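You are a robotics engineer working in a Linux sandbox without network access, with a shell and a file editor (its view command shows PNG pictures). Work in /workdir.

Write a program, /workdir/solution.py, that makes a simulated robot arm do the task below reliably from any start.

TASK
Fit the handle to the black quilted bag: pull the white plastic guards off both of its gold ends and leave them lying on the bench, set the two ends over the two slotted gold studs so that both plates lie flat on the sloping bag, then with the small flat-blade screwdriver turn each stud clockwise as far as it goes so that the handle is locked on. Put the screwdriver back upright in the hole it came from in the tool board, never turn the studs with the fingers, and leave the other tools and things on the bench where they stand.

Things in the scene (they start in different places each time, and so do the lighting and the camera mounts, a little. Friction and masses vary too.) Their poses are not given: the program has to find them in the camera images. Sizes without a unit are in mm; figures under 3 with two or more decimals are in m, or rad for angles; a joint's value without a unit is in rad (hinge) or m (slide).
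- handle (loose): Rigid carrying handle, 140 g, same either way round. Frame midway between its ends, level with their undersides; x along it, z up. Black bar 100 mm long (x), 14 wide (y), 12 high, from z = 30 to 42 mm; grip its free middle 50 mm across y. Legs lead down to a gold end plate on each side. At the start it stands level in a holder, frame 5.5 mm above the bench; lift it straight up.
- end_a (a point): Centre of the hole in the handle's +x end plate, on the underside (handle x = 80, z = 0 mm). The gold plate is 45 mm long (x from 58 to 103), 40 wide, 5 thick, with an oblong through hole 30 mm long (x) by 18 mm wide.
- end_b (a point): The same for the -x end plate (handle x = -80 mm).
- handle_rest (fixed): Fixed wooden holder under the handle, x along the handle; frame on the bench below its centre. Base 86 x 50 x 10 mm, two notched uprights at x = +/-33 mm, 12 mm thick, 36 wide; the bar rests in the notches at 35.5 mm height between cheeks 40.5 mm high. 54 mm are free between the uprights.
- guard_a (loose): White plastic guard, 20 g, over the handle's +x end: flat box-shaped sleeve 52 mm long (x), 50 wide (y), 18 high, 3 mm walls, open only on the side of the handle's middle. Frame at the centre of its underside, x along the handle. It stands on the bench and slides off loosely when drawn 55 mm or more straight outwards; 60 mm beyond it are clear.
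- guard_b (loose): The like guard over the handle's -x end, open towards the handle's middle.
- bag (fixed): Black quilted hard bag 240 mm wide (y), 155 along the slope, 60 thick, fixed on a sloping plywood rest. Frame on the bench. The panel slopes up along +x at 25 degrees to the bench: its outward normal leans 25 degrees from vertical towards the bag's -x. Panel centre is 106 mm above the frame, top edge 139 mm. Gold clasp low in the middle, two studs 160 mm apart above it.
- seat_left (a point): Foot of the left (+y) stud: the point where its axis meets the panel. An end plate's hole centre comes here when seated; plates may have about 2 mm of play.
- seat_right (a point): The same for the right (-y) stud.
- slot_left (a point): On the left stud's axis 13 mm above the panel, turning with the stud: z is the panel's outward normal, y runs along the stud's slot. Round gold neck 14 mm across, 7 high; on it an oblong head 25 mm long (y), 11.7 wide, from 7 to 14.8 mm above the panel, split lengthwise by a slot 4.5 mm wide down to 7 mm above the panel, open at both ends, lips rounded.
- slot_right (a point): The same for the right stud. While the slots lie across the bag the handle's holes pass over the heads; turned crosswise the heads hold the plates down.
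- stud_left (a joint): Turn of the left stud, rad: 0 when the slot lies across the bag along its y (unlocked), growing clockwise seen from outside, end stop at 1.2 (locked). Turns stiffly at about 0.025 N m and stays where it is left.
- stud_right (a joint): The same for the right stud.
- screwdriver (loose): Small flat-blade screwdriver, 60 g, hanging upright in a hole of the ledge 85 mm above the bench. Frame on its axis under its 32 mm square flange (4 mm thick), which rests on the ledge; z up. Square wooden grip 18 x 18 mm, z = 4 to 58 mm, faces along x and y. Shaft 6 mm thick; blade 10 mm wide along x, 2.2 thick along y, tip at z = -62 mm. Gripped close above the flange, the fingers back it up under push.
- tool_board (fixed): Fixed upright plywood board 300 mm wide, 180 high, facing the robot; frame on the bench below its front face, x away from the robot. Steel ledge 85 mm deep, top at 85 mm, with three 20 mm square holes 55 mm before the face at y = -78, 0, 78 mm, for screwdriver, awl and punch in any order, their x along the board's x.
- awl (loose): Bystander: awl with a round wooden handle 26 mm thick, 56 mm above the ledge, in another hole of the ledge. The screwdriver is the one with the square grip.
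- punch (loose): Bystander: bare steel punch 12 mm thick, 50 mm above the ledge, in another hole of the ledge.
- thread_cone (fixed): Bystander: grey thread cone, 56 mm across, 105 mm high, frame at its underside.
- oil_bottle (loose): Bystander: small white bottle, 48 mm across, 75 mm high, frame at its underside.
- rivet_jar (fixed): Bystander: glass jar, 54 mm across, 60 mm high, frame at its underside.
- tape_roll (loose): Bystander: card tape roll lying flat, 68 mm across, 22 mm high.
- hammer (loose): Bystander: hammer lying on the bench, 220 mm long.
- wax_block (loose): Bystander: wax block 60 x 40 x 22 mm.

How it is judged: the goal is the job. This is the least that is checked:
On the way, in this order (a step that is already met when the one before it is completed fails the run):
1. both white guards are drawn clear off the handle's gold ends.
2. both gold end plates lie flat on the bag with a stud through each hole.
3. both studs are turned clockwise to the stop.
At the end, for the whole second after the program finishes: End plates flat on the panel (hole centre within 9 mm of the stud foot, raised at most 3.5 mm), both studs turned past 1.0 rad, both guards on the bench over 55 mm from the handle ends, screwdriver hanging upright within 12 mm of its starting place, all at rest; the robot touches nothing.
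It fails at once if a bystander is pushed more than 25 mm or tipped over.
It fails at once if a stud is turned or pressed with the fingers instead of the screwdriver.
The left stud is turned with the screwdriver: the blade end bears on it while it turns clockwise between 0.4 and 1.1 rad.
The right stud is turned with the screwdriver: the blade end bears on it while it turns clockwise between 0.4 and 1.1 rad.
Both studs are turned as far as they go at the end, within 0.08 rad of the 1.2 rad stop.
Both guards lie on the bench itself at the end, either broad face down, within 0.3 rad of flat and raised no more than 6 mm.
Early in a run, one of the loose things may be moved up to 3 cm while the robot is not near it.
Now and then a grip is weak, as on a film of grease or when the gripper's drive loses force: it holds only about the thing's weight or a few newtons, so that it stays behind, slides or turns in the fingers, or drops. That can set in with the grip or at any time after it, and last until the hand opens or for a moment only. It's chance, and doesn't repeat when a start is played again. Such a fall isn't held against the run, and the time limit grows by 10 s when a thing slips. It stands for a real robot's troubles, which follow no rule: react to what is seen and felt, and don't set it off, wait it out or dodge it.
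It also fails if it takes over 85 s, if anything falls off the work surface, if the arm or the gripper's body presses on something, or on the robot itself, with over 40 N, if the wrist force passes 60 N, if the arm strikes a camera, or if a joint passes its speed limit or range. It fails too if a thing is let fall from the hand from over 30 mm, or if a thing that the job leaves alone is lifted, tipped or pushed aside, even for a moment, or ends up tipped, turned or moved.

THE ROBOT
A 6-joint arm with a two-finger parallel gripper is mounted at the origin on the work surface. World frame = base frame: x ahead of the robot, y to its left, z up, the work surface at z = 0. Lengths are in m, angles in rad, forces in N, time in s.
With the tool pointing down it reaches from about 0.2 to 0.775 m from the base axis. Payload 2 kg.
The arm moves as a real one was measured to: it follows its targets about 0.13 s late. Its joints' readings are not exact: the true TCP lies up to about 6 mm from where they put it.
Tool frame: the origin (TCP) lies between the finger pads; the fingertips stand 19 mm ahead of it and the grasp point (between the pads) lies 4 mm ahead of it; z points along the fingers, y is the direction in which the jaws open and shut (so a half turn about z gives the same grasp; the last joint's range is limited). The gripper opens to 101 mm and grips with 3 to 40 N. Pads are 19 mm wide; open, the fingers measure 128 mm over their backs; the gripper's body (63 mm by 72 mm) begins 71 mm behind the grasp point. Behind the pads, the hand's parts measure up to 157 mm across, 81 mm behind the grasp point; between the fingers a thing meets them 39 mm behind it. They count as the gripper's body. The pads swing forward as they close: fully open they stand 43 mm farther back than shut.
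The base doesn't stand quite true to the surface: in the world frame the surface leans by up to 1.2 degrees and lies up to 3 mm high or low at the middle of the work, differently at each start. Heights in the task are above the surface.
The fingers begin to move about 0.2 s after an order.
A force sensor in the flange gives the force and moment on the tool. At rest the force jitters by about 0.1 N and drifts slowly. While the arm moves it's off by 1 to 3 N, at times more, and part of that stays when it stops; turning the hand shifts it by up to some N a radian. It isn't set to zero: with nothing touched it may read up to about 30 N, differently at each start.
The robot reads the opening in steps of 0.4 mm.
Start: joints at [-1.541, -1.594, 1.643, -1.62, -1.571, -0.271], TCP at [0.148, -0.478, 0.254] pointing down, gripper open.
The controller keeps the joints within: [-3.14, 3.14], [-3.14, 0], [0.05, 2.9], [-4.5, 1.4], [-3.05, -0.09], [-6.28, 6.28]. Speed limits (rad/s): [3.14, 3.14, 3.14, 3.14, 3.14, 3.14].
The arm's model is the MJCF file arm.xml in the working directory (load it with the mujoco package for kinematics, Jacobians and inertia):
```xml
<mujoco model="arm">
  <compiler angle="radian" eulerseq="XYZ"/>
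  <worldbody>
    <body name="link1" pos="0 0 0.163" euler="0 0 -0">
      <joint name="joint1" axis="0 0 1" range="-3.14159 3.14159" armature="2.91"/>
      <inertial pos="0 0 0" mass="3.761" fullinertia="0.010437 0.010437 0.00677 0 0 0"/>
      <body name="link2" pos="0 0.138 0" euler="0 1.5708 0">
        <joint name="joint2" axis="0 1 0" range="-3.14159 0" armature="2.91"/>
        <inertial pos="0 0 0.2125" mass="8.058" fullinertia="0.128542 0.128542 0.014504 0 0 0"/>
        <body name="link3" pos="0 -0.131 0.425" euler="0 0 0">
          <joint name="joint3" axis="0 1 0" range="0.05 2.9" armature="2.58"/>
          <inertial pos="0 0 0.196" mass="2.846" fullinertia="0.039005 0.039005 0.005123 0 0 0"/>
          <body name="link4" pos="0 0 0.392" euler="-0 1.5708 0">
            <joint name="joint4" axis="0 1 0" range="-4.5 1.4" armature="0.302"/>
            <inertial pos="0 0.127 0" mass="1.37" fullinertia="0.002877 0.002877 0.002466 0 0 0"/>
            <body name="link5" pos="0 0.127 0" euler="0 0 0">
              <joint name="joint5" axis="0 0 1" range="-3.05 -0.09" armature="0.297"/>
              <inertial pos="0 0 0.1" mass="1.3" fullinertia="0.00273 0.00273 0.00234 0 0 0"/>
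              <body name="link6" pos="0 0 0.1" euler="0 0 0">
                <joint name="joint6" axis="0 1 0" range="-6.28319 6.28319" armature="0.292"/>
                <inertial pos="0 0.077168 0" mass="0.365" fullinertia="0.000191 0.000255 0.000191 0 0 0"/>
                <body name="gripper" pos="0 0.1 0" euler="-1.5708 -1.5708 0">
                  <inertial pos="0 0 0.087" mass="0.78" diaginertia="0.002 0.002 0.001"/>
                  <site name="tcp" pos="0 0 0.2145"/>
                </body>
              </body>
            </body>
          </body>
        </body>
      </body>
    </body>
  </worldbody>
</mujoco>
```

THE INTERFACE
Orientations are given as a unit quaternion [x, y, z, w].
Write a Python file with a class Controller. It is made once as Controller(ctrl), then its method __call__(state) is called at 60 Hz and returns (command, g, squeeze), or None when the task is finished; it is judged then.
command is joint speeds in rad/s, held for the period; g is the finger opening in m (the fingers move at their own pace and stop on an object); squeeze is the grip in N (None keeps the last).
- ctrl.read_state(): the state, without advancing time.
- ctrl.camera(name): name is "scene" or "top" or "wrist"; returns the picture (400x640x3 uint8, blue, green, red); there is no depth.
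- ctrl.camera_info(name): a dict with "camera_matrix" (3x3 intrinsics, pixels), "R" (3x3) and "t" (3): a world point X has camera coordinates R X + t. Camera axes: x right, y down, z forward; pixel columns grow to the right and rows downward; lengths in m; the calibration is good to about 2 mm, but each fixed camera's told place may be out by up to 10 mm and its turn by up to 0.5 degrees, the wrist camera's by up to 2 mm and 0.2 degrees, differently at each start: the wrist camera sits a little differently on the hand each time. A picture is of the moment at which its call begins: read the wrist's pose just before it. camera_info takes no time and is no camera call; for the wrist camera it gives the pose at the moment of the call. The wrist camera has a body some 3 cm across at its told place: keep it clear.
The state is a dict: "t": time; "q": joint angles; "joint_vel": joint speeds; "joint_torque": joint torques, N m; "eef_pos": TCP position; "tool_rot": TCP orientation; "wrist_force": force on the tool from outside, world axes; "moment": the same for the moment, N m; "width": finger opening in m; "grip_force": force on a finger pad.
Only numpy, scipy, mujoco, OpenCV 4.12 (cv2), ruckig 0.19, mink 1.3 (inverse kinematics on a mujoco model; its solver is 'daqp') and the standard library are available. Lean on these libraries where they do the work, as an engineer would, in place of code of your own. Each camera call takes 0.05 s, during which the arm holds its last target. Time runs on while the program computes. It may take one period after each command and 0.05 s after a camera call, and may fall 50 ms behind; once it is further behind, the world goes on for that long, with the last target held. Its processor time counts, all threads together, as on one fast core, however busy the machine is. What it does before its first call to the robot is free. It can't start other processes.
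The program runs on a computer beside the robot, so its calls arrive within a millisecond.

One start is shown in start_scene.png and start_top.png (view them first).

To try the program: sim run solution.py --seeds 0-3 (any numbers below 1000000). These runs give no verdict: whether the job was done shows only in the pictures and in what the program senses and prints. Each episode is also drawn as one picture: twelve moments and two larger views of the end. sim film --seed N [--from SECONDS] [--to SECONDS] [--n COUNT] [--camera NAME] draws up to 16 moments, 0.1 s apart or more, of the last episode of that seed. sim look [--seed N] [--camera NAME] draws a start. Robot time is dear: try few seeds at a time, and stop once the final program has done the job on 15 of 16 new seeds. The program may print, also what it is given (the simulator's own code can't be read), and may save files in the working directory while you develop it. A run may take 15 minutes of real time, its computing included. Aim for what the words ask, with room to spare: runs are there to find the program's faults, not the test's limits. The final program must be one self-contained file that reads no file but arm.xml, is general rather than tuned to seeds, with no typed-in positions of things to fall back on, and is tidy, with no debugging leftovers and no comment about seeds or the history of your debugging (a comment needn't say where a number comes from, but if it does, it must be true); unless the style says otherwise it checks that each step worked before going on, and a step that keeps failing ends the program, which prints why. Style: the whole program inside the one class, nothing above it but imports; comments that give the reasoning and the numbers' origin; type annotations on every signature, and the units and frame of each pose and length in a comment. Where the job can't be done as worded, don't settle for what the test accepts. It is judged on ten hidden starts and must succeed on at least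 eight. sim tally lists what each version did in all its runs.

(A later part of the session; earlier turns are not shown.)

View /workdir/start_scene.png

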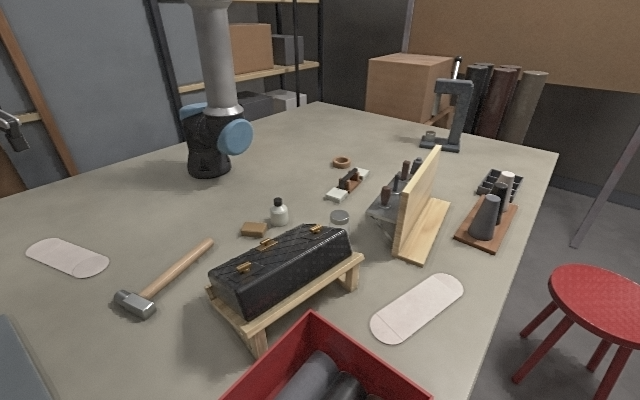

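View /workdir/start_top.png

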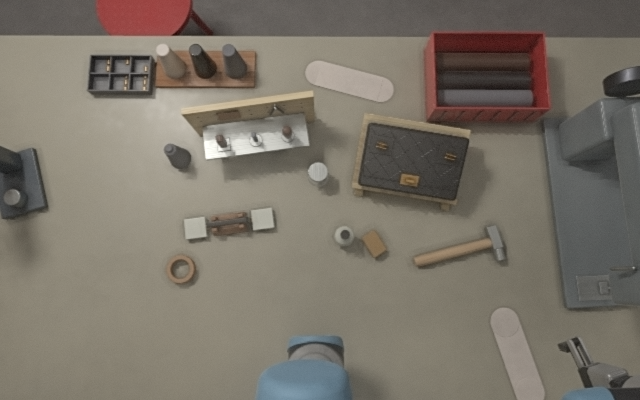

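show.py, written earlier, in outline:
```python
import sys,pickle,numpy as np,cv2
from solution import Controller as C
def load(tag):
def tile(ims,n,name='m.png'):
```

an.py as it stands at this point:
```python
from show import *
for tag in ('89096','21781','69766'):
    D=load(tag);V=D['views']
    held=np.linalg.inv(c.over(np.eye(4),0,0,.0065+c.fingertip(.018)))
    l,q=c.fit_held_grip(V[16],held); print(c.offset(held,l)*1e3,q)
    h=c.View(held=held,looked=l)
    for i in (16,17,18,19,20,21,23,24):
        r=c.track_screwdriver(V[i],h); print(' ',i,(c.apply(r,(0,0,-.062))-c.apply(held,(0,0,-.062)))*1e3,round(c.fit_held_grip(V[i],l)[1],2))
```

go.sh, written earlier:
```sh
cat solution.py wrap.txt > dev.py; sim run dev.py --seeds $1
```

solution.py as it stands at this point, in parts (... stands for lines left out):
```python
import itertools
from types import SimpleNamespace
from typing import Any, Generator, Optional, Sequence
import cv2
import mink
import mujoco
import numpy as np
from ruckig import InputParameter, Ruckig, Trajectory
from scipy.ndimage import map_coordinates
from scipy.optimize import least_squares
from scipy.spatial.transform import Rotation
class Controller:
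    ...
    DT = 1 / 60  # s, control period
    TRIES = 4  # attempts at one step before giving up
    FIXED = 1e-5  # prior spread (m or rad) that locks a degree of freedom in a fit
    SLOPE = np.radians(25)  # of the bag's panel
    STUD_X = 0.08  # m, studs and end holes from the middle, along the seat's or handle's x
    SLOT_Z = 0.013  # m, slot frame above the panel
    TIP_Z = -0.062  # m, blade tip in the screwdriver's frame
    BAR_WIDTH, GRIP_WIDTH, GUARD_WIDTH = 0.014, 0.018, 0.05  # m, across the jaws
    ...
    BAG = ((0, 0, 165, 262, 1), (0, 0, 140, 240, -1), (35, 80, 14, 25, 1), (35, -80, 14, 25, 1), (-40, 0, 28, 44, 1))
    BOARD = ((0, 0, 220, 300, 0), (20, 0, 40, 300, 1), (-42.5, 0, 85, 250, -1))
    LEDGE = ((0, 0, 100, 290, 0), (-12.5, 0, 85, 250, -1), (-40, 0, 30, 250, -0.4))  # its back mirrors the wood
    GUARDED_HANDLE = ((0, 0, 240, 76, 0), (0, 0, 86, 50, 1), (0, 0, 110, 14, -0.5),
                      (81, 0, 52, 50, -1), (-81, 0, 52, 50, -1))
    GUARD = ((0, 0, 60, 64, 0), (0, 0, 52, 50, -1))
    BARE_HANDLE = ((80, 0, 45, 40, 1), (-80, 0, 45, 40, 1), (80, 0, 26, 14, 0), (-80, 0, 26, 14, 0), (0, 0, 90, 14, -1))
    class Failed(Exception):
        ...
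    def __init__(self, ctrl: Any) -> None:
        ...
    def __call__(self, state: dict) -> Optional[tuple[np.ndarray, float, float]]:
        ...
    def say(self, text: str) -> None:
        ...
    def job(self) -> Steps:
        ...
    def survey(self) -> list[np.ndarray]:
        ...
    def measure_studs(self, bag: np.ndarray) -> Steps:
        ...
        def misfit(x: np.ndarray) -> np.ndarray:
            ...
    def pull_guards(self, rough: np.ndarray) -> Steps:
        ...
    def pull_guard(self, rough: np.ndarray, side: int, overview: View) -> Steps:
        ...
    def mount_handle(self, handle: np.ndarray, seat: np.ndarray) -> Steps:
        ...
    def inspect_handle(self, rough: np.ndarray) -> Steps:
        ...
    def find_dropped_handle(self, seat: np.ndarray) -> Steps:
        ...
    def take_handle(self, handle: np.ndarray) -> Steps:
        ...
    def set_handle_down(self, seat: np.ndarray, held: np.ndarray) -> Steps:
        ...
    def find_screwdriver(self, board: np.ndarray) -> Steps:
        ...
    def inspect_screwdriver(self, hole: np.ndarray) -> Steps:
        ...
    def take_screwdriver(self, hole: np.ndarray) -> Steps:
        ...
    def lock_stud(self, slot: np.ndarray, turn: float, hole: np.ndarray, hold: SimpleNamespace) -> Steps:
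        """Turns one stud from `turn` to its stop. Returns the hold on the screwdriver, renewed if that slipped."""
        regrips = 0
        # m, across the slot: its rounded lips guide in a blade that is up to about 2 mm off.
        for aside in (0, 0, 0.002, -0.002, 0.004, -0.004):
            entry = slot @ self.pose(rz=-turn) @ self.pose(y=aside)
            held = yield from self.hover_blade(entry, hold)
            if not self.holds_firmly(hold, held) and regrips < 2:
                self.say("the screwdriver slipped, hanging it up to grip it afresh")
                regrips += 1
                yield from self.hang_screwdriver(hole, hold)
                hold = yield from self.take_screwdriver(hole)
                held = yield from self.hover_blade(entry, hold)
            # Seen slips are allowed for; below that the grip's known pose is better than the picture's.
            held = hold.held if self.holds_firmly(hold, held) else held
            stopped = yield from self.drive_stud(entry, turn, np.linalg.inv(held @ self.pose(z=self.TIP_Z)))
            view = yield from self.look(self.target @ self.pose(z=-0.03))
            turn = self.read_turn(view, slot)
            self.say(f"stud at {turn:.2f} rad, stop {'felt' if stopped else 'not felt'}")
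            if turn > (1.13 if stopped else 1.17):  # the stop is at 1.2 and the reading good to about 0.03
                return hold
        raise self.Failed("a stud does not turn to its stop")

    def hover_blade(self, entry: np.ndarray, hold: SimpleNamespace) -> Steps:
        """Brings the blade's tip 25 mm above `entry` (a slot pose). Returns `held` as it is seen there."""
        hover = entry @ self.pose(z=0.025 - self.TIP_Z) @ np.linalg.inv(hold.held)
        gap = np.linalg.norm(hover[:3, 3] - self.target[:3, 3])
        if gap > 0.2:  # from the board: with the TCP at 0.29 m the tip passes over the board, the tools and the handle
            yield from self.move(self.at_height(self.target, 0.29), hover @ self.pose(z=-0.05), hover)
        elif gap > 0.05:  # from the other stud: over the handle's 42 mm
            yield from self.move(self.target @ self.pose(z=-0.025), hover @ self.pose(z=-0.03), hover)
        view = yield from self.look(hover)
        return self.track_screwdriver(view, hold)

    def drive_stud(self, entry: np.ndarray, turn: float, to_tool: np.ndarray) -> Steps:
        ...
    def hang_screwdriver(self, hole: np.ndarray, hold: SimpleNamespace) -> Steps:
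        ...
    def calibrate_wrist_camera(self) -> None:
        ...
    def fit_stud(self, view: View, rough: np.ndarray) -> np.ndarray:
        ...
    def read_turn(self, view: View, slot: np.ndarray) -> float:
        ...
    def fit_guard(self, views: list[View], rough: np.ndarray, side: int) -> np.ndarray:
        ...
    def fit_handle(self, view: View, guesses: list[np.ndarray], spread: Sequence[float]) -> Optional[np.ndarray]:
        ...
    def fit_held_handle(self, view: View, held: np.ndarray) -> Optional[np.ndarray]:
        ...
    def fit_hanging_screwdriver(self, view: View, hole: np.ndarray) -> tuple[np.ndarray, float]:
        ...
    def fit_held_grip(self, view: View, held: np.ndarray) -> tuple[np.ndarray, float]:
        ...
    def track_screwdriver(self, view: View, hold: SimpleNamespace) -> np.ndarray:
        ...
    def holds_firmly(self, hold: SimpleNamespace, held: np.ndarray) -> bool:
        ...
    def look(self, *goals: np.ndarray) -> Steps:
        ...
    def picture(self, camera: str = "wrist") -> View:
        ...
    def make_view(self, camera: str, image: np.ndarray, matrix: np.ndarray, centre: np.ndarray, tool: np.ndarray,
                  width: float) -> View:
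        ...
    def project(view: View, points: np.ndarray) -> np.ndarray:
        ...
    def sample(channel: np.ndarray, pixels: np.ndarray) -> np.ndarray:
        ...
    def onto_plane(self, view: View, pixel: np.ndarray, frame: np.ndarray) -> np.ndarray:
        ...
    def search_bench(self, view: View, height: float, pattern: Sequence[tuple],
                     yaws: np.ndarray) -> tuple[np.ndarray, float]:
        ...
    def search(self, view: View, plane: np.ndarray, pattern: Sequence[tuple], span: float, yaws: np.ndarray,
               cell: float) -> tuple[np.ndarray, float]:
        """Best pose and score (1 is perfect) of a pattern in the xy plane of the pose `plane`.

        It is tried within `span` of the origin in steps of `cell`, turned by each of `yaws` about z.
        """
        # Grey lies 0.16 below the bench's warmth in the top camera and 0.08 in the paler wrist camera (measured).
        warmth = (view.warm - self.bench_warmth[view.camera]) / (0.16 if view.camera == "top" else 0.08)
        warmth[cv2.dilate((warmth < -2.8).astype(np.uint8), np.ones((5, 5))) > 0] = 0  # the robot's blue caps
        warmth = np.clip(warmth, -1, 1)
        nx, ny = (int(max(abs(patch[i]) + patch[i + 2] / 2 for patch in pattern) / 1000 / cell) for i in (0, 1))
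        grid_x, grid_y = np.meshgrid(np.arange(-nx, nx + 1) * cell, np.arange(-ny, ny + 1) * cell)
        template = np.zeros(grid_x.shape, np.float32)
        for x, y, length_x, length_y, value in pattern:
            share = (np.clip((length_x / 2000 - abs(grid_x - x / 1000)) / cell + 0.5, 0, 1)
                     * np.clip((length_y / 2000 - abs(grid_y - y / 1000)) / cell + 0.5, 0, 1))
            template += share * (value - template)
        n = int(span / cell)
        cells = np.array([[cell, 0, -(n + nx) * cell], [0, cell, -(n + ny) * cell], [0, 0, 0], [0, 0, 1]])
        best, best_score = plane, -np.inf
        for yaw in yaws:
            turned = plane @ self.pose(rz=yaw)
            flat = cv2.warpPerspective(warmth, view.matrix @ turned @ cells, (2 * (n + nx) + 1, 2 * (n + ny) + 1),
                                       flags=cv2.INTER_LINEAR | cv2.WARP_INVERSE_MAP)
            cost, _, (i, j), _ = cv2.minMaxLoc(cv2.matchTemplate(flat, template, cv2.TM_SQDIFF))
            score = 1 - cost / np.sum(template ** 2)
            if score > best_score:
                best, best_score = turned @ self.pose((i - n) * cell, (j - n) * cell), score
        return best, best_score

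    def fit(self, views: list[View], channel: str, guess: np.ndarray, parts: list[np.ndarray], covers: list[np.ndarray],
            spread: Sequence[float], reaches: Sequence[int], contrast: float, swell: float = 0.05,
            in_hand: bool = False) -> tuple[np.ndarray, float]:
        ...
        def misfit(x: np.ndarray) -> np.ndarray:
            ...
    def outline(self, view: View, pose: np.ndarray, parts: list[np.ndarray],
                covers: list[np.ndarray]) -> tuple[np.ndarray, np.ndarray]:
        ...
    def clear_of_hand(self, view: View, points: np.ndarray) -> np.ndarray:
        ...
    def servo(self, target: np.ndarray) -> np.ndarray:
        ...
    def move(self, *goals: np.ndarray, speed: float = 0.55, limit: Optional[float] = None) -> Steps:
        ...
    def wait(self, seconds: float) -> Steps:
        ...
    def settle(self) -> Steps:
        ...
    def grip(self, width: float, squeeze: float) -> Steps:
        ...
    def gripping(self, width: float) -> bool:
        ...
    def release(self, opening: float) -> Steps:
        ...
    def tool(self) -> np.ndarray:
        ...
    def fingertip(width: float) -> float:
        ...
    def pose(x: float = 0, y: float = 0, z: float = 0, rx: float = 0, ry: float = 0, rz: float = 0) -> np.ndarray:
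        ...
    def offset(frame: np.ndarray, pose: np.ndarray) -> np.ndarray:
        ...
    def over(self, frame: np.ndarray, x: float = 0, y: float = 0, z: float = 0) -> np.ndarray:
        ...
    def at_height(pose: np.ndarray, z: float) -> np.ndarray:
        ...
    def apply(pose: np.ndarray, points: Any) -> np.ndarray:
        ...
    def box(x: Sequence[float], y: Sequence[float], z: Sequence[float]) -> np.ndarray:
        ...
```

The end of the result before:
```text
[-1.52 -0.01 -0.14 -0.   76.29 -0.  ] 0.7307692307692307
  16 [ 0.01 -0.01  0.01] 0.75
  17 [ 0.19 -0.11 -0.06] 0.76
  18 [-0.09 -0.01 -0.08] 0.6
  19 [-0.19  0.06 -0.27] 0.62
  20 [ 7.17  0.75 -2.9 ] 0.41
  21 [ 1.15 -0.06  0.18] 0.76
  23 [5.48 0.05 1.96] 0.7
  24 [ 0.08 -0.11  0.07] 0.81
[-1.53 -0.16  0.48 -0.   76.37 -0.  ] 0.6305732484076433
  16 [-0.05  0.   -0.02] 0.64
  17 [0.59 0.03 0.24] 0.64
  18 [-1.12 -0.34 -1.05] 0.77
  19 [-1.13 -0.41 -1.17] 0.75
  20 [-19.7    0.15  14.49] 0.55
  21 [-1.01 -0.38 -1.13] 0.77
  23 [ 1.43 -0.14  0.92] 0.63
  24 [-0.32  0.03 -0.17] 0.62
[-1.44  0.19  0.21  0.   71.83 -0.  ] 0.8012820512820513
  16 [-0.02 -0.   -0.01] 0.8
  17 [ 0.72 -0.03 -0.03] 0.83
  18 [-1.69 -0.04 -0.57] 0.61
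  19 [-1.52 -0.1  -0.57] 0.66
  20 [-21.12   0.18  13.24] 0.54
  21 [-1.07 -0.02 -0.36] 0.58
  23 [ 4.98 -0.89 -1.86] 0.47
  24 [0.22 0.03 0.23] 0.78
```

```bash
cd /workdir; python - <<'E'
s=open('solution.py').read()
def rep(a,b,n=1):
    global s
    assert s.count(a)==n,(a,s.count(a)); s=s.replace(a,b)
rep("self.hover_blade(entry, hold)","self.hover_blade(slot, hold)",2)
rep('''            entry = slot @ self.pose(rz=-turn) @ self.pose(y=aside)
''','')
rep('''            stopped = yield from self.drive_stud''','''            entry = slot @ self.pose(rz=-turn) @ self.pose(y=aside)
            stopped = yield from self.drive_stud''')
rep('''    def hover_blade(self, entry: np.ndarray, hold: SimpleNamespace) -> Steps:
        """Brings the blade's tip 25 mm above `entry` (a slot pose). Returns `held` as it is seen there."""
        hover = entry @''','''    def hover_blade(self, slot: np.ndarray, hold: SimpleNamespace) -> Steps:
        """Brings the blade's tip 25 mm above the slot. Returns `held` as it is seen there, against the black bag."""
        hover = slot @''')
open('solution.py','w').write(s)
E
time sh go.sh 100-105
```

```text
seed 100: ran (31.87 s)
  peaks (forces smoothed over 0.04 s; joint_speed as a share of its limit): {'wrist_N': 33.19, 'joint_speed': 0.61}
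  printed:
      9.5 s  guard drawn off by 60 mm
     14.1 s  guard drawn off by 60 mm
     17.9 s  the handle slipped as it was lifted
     20.4 s  the handle is not seated, fetching it again
     28.5 s  handle seated, its ends 3.0 and 0.3 mm up
     30.5 s  giving up: the wrist camera does not show the ledge
    tag 27103 da0:0.93 wa2:0.77 wa2:0.83 wa3:0.78 wa4:0.72 wh6:1.00 wh7:1.00 wh8:0.70 wh9:1.00 go10:0.96 go11:0.98 go12:0.96 go13:1.00 go14:1.00 go15:1.00 st16:0.04
    []
seed 101: ran (55.18 s, 0.12 s of it while the program computed)
  peaks (forces smoothed over 0.04 s; joint_speed as a share of its limit): {'wrist_N': 10.85, 'joint_speed': 0.8}
  printed:
      9.7 s  guard drawn off by 60 mm
     14.4 s  guard drawn off by 60 mm
     24.1 s  handle seated, its ends 0.5 and 0.0 mm up
     38.7 s  stud at 1.20 rad, stop not felt
     47.1 s  stud at 1.20 rad, stop not felt
     53.8 s  screwdriver hangs 0 mm from the hole's centre
     53.8 s  done: handle locked on, screwdriver back in its hole
    tag 14344 da0:0.79 wa2:0.80 wa2:0.82 wa3:0.76 wa4:0.81 wh6:0.92 wh7:0.99 wh8:0.65 wh9:0.99 go10:0.93 go11:1.00 go12:1.00 go13:0.97 st14:0.97 br14:0.97 br14:0.00 br14:0.27 br15:0.70 br16:0.74 br17:0.79 br18:0.74 br19:0.89 br21:0.86 br23:0.74 br24:0.79
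    [(18, [-0.2, -0.1, -0.2], 0.74), (19, [-1.0, -0.0, -0.5], 0.89), (21, [-0.8, 0.0, -0.4], 0.86), (23, [-0.3, -0.1, -0.3], 0.74)]
seed 102: ran (53.65 s, 0.15 s of it while the program computed)
  peaks (forces smoothed over 0.04 s; joint_speed as a share of its limit): {'wrist_N': 13.27, 'joint_speed': 0.81}
  printed:
      9.6 s  guard drawn off by 60 mm
     14.2 s  guard drawn off by 60 mm
     23.9 s  handle seated, its ends 0.4 and -2.1 mm up
     37.7 s  stud at 1.20 rad, stop felt
     45.6 s  stud at 1.20 rad, stop felt
     52.1 s  screwdriver hangs 1 mm from the hole's centre
     52.1 s  done: handle locked on, screwdriver back in its hole
    tag 22293 da0:0.92 wa2:0.72 wa2:0.83 wa3:0.70 wa4:0.75 wh6:1.00 wh7:1.00 wh8:0.57 wh9:1.00 go10:0.93 go11:1.00 go12:1.00 go13:1.00 st14:1.00 br14:0.35 br14:0.59 br14:0.00 br15:0.81 br16:0.80 br17:0.71 br18:0.72 br19:0.78 br21:0.78 br23:0.72 br24:0.81
    [(18, [-0.5, 0.0, -0.2], 0.72), (19, [0.0, -0.2, -0.6], 0.78), (21, [0.5, -0.2, -0.4], 0.78), (23, [-0.6, -0.1, -0.5], 0.72)]
seed 103: ran (27.43 s)
  peaks (forces smoothed over 0.04 s; joint_speed as a share of its limit): {'wrist_N': 11.03, 'joint_speed': 0.66}
  printed:
      9.6 s  guard drawn off by 60 mm
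     14.3 s  guard drawn off by 60 mm
     24.0 s  handle seated, its ends -0.9 and -3.1 mm up
     26.1 s  giving up: the wrist camera does not show the ledge
    tag 00358 da0:0.89 wa2:0.75 wa2:0.68 wa3:0.76 wa4:0.77 wh6:1.00 wh7:1.00 wh8:0.71 wh9:1.00 go10:0.93 go11:1.00 go12:1.00 go13:1.00 st14:0.17
    []
seed 104: ran (53.59 s, 0.06 s of it while the program computed)
  peaks (forces smoothed over 0.04 s; joint_speed as a share of its limit): {'wrist_N': 11.02, 'joint_speed': 0.79}
  printed:
      9.6 s  guard drawn off by 60 mm
     14.3 s  guard drawn off by 60 mm
     23.9 s  handle seated, its ends 0.7 and -0.2 mm up
     37.8 s  stud at 1.20 rad, stop felt
     45.5 s  stud at 1.20 rad, stop felt
     52.2 s  screwdriver hangs 1 mm from the hole's centre
     52.2 s  done: handle locked on, screwdriver back in its hole
    tag 57591 da0:0.92 wa2:0.78 wa2:0.82 wa3:0.80 wa4:0.77 wh6:1.00 wh7:0.94 wh8:0.61 wh9:1.00 go10:0.93 go11:1.00 go12:1.00 go13:1.00 st14:0.97 br14:0.90 br14:0.27 br14:0.00 br15:0.77 br16:0.83 br17:0.83 br18:0.80 br19:0.87 br21:0.87 br23:0.79 br24:0.83
    [(18, [-0.3, 0.0, -0.1], 0.8), (19, [-1.1, 0.2, -0.3], 0.87), (21, [-0.5, 0.2, -0.1], 0.87), (23, [-0.0, 0.0, -0.2], 0.79)]
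seed 105: ran (58.94 s, 0.56 s of it while the program computed)
  peaks (forces smoothed over 0.04 s; joint_speed as a share of its limit): {'wrist_N': 32.16, 'joint_speed': 0.75}
  printed:
      9.7 s  guard drawn off by 60 mm
     14.4 s  guard drawn off by 60 mm
     18.2 s  the handle slipped as it was lifted
     20.1 s  the handle is not seated, fetching it again
     28.4 s  handle seated, its ends -1.8 and -2.8 mm up
     42.8 s  stud at 1.18 rad, stop felt
     50.9 s  stud at 1.18 rad, stop felt
     57.5 s  screwdriver hangs 0 mm from the hole's centre
     57.5 s  done: handle locked on, screwdriver back in its hole
    tag 08640 da0:0.82 wa2:0.94 wa2:0.60 wa3:0.82 wa4:0.77 wh6:0.99 wh7:0.94 wh8:0.71 wh9:0.96 go10:0.93 go12:0.93 go13:1.00 go14:1.00 go15:1.00 st16:1.00 br16:0.00 br16:0.26 br16:0.71 br17:0.71 br18:0.72 br19:0.71 br20:0.68 br20:0.56 br20:0.58 br20:0.59 br20:0.52 br20:0.73 br21:0.65 br21:0.61 br21:0.44 br21:0.67 br21:0.47 br21:0.67 br21:0.16 br21:0.53 br21:0.27 br23:0.68 br23:0.56 br23:0.68 br23:0.62 br23:0.58 br23:0.69 br23:0.57 br23:0.63 br23:0.34 br25:0.63 br25:0.64 br25:0.52 br25:0.62 br25:0.58 br25:0.63 br25:0.34 br25:0.58 br25:0.35 br26:0.74
    [(20, [-0.6, 0.0, -0.0], 0.73), (21, [0.6, 0.1, 0.5], 0.27), (23, [1.3, 0.1, 0.8], 0.34), (25, [-0.9, 0.0, -0.1], 0.35)]
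seed 100 drawn, picture: /workdir/pics/film_14_100.png
seed 101 drawn, picture: /workdir/pics/film_14_101.png
seed 102 drawn, picture: /workdir/pics/film_14_102.png
seed 103 drawn, picture: /workdir/pics/film_14_103.png
seed 104 drawn, picture: /workdir/pics/film_14_104.png
seed 105 drawn, picture: /workdir/pics/film_14_105.png
6 run

real	8m47.560s
user	0m0.083s
sys	0m0.061s
```

```bash
cd /workdir; cat > an.py <<'E'
from show import *
ims=[]
for tag,ids in (('27103',(10,11,16)),('08640',(10,11,12)),('00358',(14,))):
    D=load(tag)
    for i in ids:
        im=D['V'][i]['image'].copy()
        for f in D['F']:
            if f['views'][-1]==i:
                v=D['views'][i]
                for T,col in ((f['guess'],(0,0,255)),(f['pose'],(0,255,0))):
                    for u in c.project(v,c.apply(T,c.outline(v,T,f['parts'],f['covers'])[0])): cv2.circle(im,tuple(u.round().astype(int).tolist()),1,col,-1)
        ims.append(im)
    v=D['views'][ids[-1]];print(c.bench_warmth,np.median(v.warm[:50]))
    if tag!='08640': ims2=cv2.cvtColor(np.clip(128+(v.warm-c.bench_warmth['wrist'])/.08*100,0,255).astype(np.uint8),8); globals().setdefault('ex',[]).append(ims2)
    if tag!='00358': plot(D,16,20,f'p{tag}.png')
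tile(ims+ex,3)
tile([cv2.imread(f'p{t}.png')[:,:] for t in ('27103','08640')],1,'p.png')
E
python an.py
```

View /workdir/m.png

View /workdir/p.png

```text
{'wrist': 0.07150886952877045, 'top': 0.15376386046409607} 0.04462349
{'wrist': 0.06052751466631889, 'top': 0.1385505497455597} 0.06621155
{'wrist': 0.06768979132175446, 'top': 0.18423889577388763} 0.2669751
```

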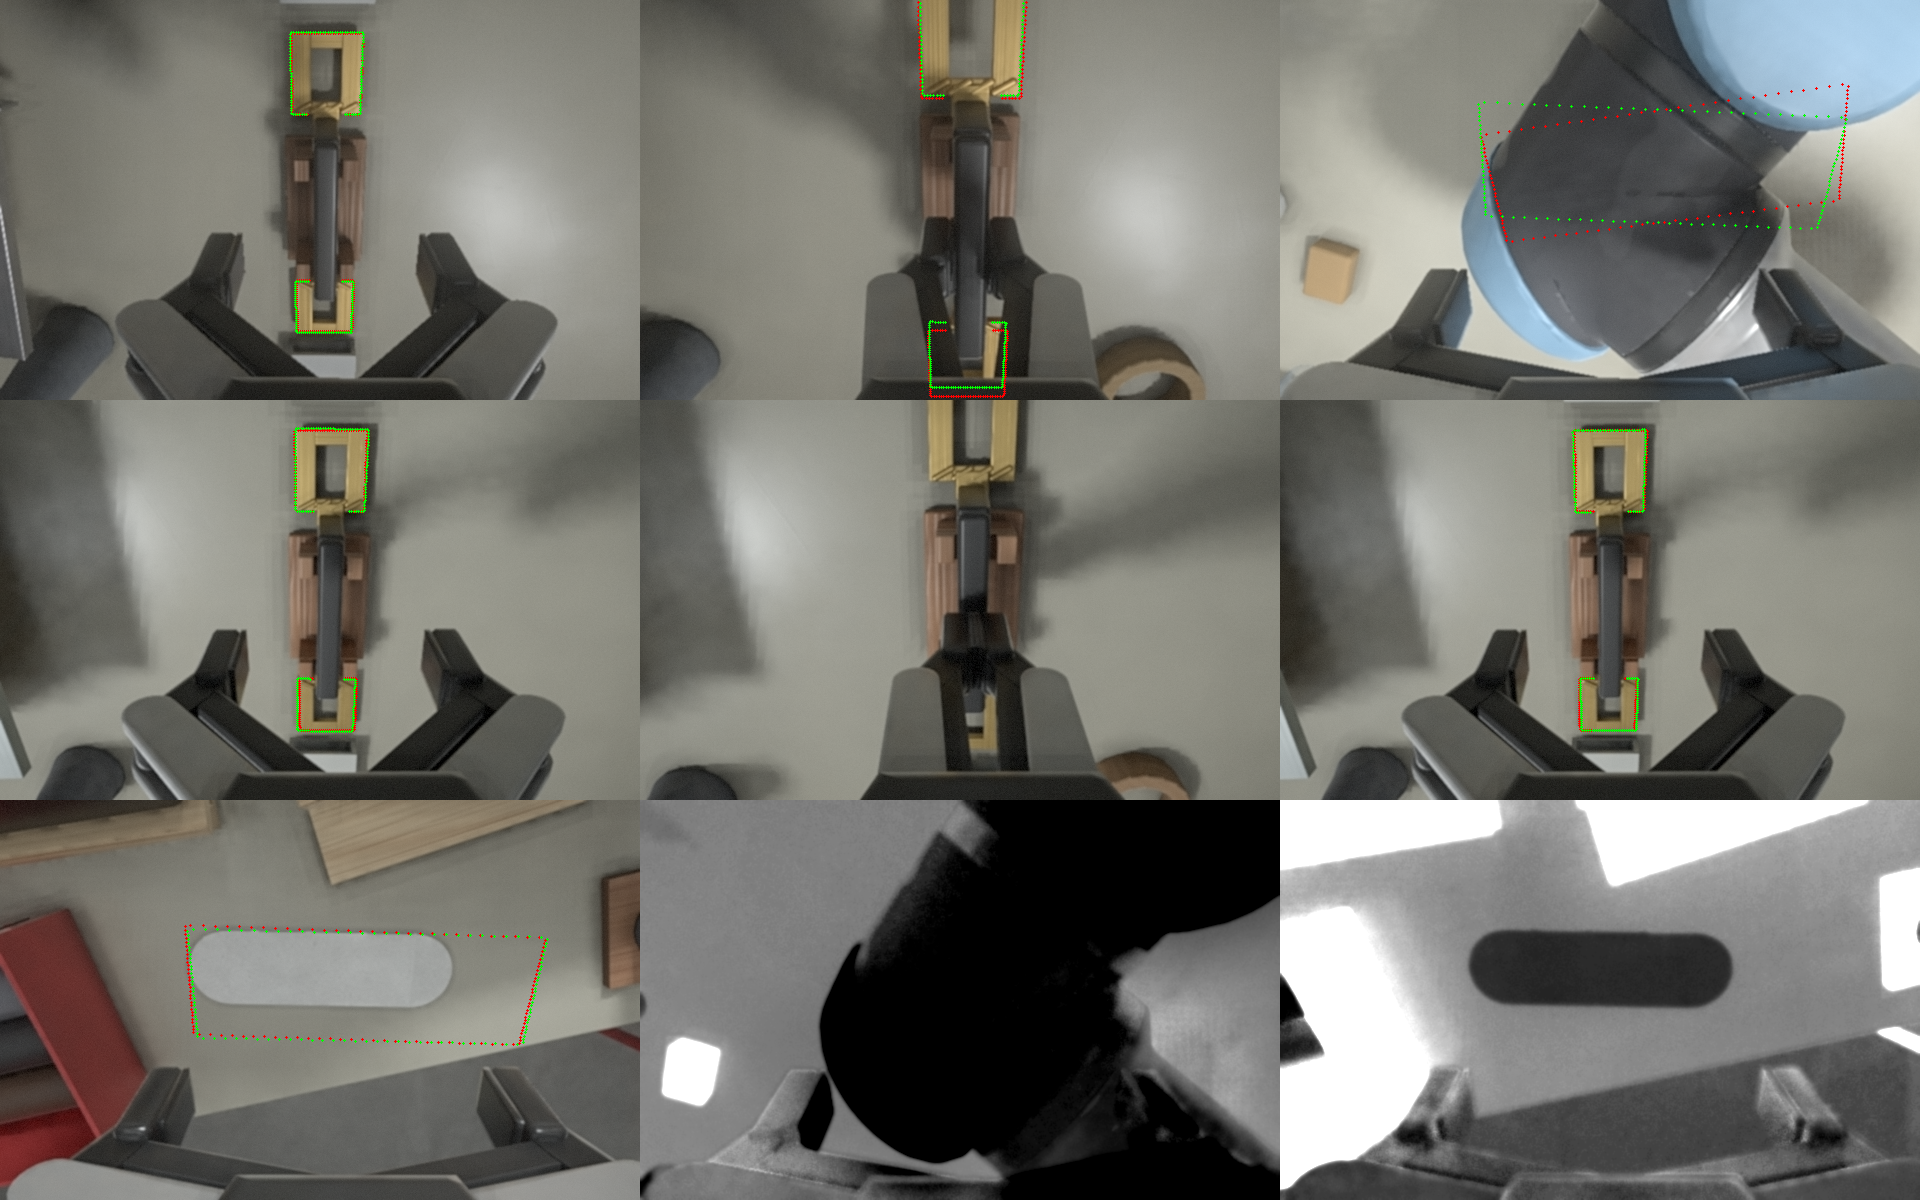

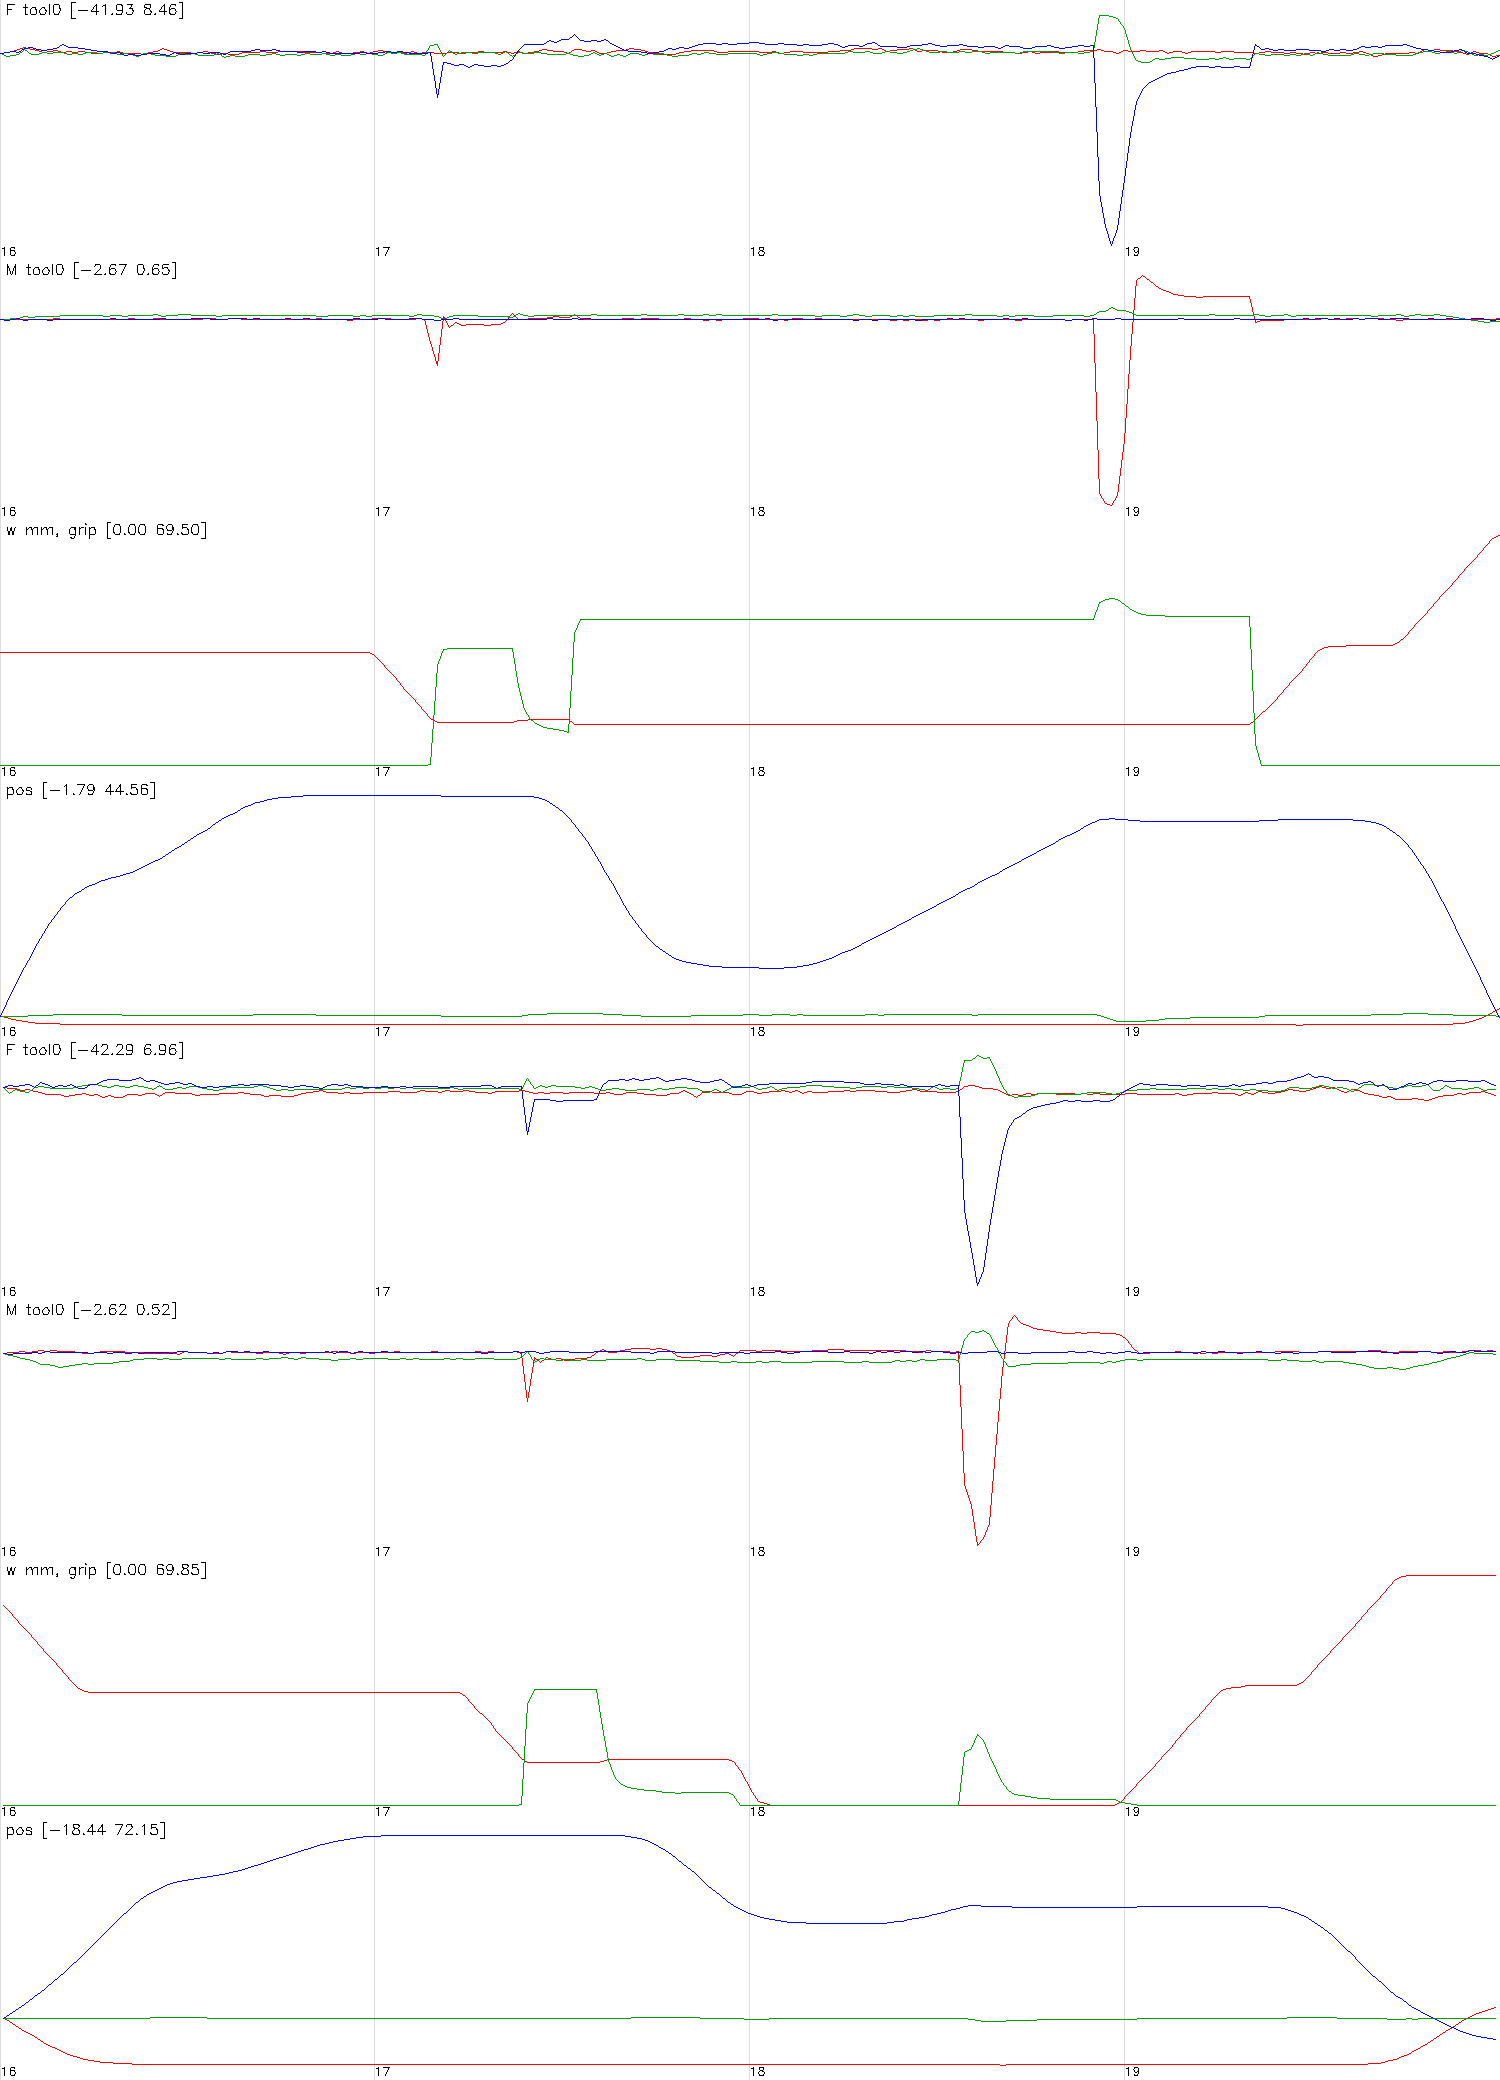

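```bash
cd /workdir; cat > an.py <<'E'
from show import *
import glob
vs=[]
for tag in ('27103','00358','14344','08640'):
    D=load(tag); vs.append(D['views'][1])
K=np.array([[491.9,0,320.7],[0,491.9,193.4],[0,0,1]]);R=np.array([[-0.0101,-0.9999,-0.0097],[-0.9836,0.0117,-0.18],[0.1801,0.0077,-0.9836]]);t=np.array([-0.0072,0.5387,1.1499])
for i in (4,31,35,11,33,0,25,38): vs.append(c.make_view('top',cv2.imread(f'tops/{i}.png'),K@np.c_[R,t],None,None,0))
ims=[]
for v in vs:
    b=np.median(v.warm[160:260,100:540]); w=(v.warm-b)/.16
    G=np.array([[0,-.002,.9],[-.002,0,.45],[0,0,.085],[0,0,1]])
    ims.append(cv2.cvtColor(np.clip(128+80*cv2.warpPerspective(w,v.matrix@G,(450,420),flags=17),0,255).astype(np.uint8),8))
tile(ims,4)
E
python an.py
```

View /workdir/m.png

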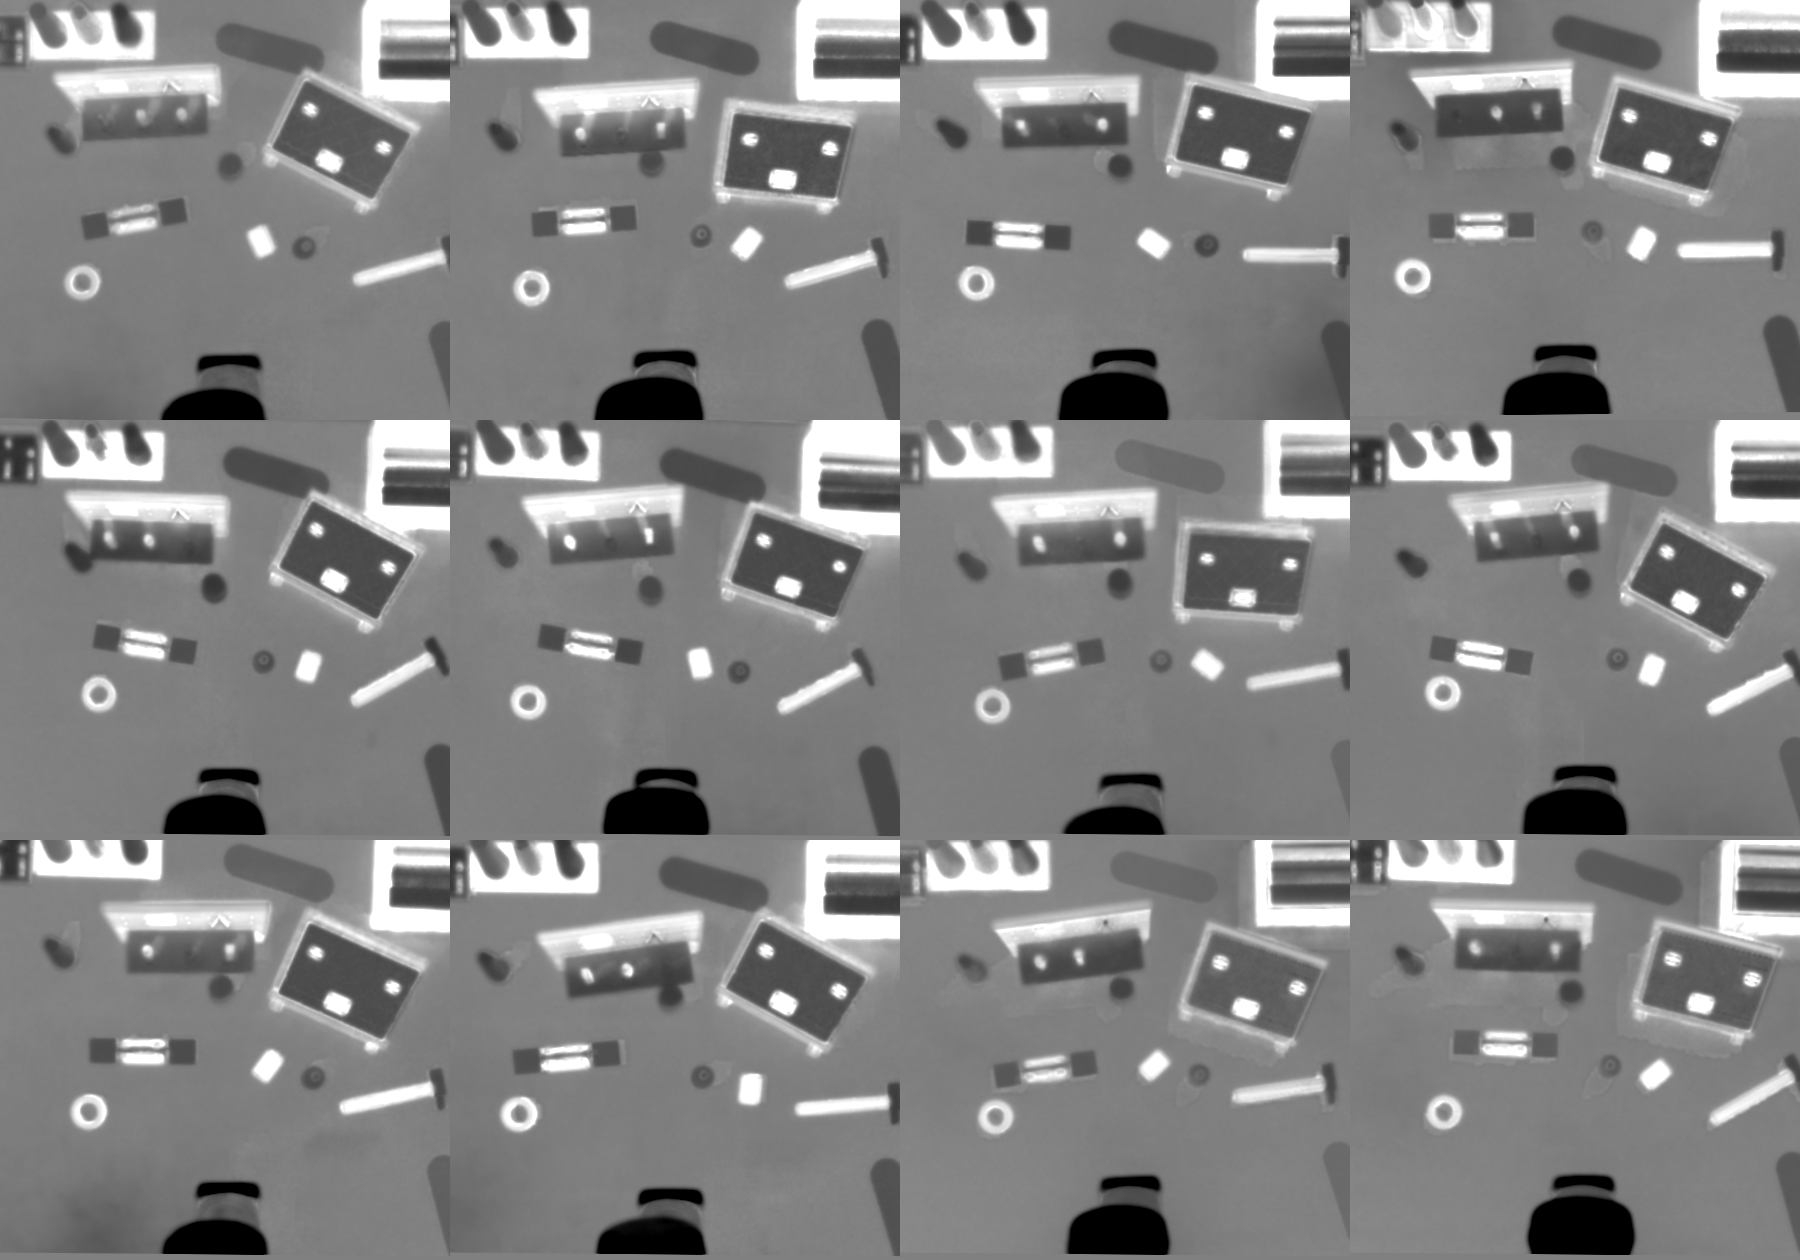

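```bash
cd /workdir; sed -i 's/warmth < -2.8/warmth < -2/' solution.py; cat > an.py <<'E'
from show import *
import glob,copy
vs=[]
for f in glob.glob('d/r_*'):
    D=pickle.load(open(f,'rb'));v=D['V'][1]; vs.append(c.make_view('top',v['image'],v['matrix'],None,None,0))
K=np.array([[491.9,0,320.7],[0,491.9,193.4],[0,0,1]]);R=np.array([[-0.0101,-0.9999,-0.0097],[-0.9836,0.0117,-0.18],[0.1801,0.0077,-0.9836]]);t=np.array([-0.0072,0.5387,1.1499])
for i in range(40): vs.append(c.make_view('top',cv2.imread(f'tops/{i}.png'),K@np.c_[R,t],None,None,0))
fac=np.radians(np.arange(-60,61,5))
for name,h,P,y in (('b1',.085,((0,0,170,280,0),(28,0,56,300,1),(-42.5,0,85,250,-.7),(-15,0,30,250,-.4)),fac),('b2',.085,((0,0,200,270,0),(28,0,56,270,1),(-42.5,0,85,250,-.7),(-15,0,30,250,-.4)),fac),('bag',.106,c.BAG,fac),('han',.018,c.GUARDED_HANDLE,np.radians(np.arange(-180,0,5)))):
    o=[]
    for v in vs:
        b=float(np.median(v.warm[160:260,100:540])); c.bench_warmth={'top':b}
        p,s=c.search_bench(v,h,P,y); w=copy.copy(v); w.warm=v.warm.copy()
        cv2.fillConvexPoly(w.warm,cv2.convexHull(c.project(v,c.apply(p,c.box((-90,70),(-140,140),(0,)) if name!='han' else c.box((-110,110),(-30,30),(0,)))).astype(np.int32)),b)
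        o.append((s,c.search_bench(w,h,P,y)[1],p[0,3],p[1,3]))
    o=np.array(o);print(name,'min',o.min(0),'max',o.max(0),'margin',np.sort(o[:,0]-o[:,1])[:5])
E
python an.py
```

```text
b1 min [0.63 0.26 0.67 0.07] max [0.84 0.45 0.73 0.17] margin [0.24 0.3  0.3  0.31 0.32]
b2 min [0.51 0.26 0.66 0.07] max [0.84 0.41 0.73 0.18] margin [0.2  0.21 0.26 0.29 0.3 ]
bag min [ 0.38  0.24  0.56 -0.27] max [0.66 0.53 0.64 0.09] margin [0.   0.02 0.03 0.04 0.04]
han min [0.49 0.32 0.42 0.14] max [0.76 0.44 0.51 0.24] margin [0.1  0.12 0.13 0.13 0.16]
```

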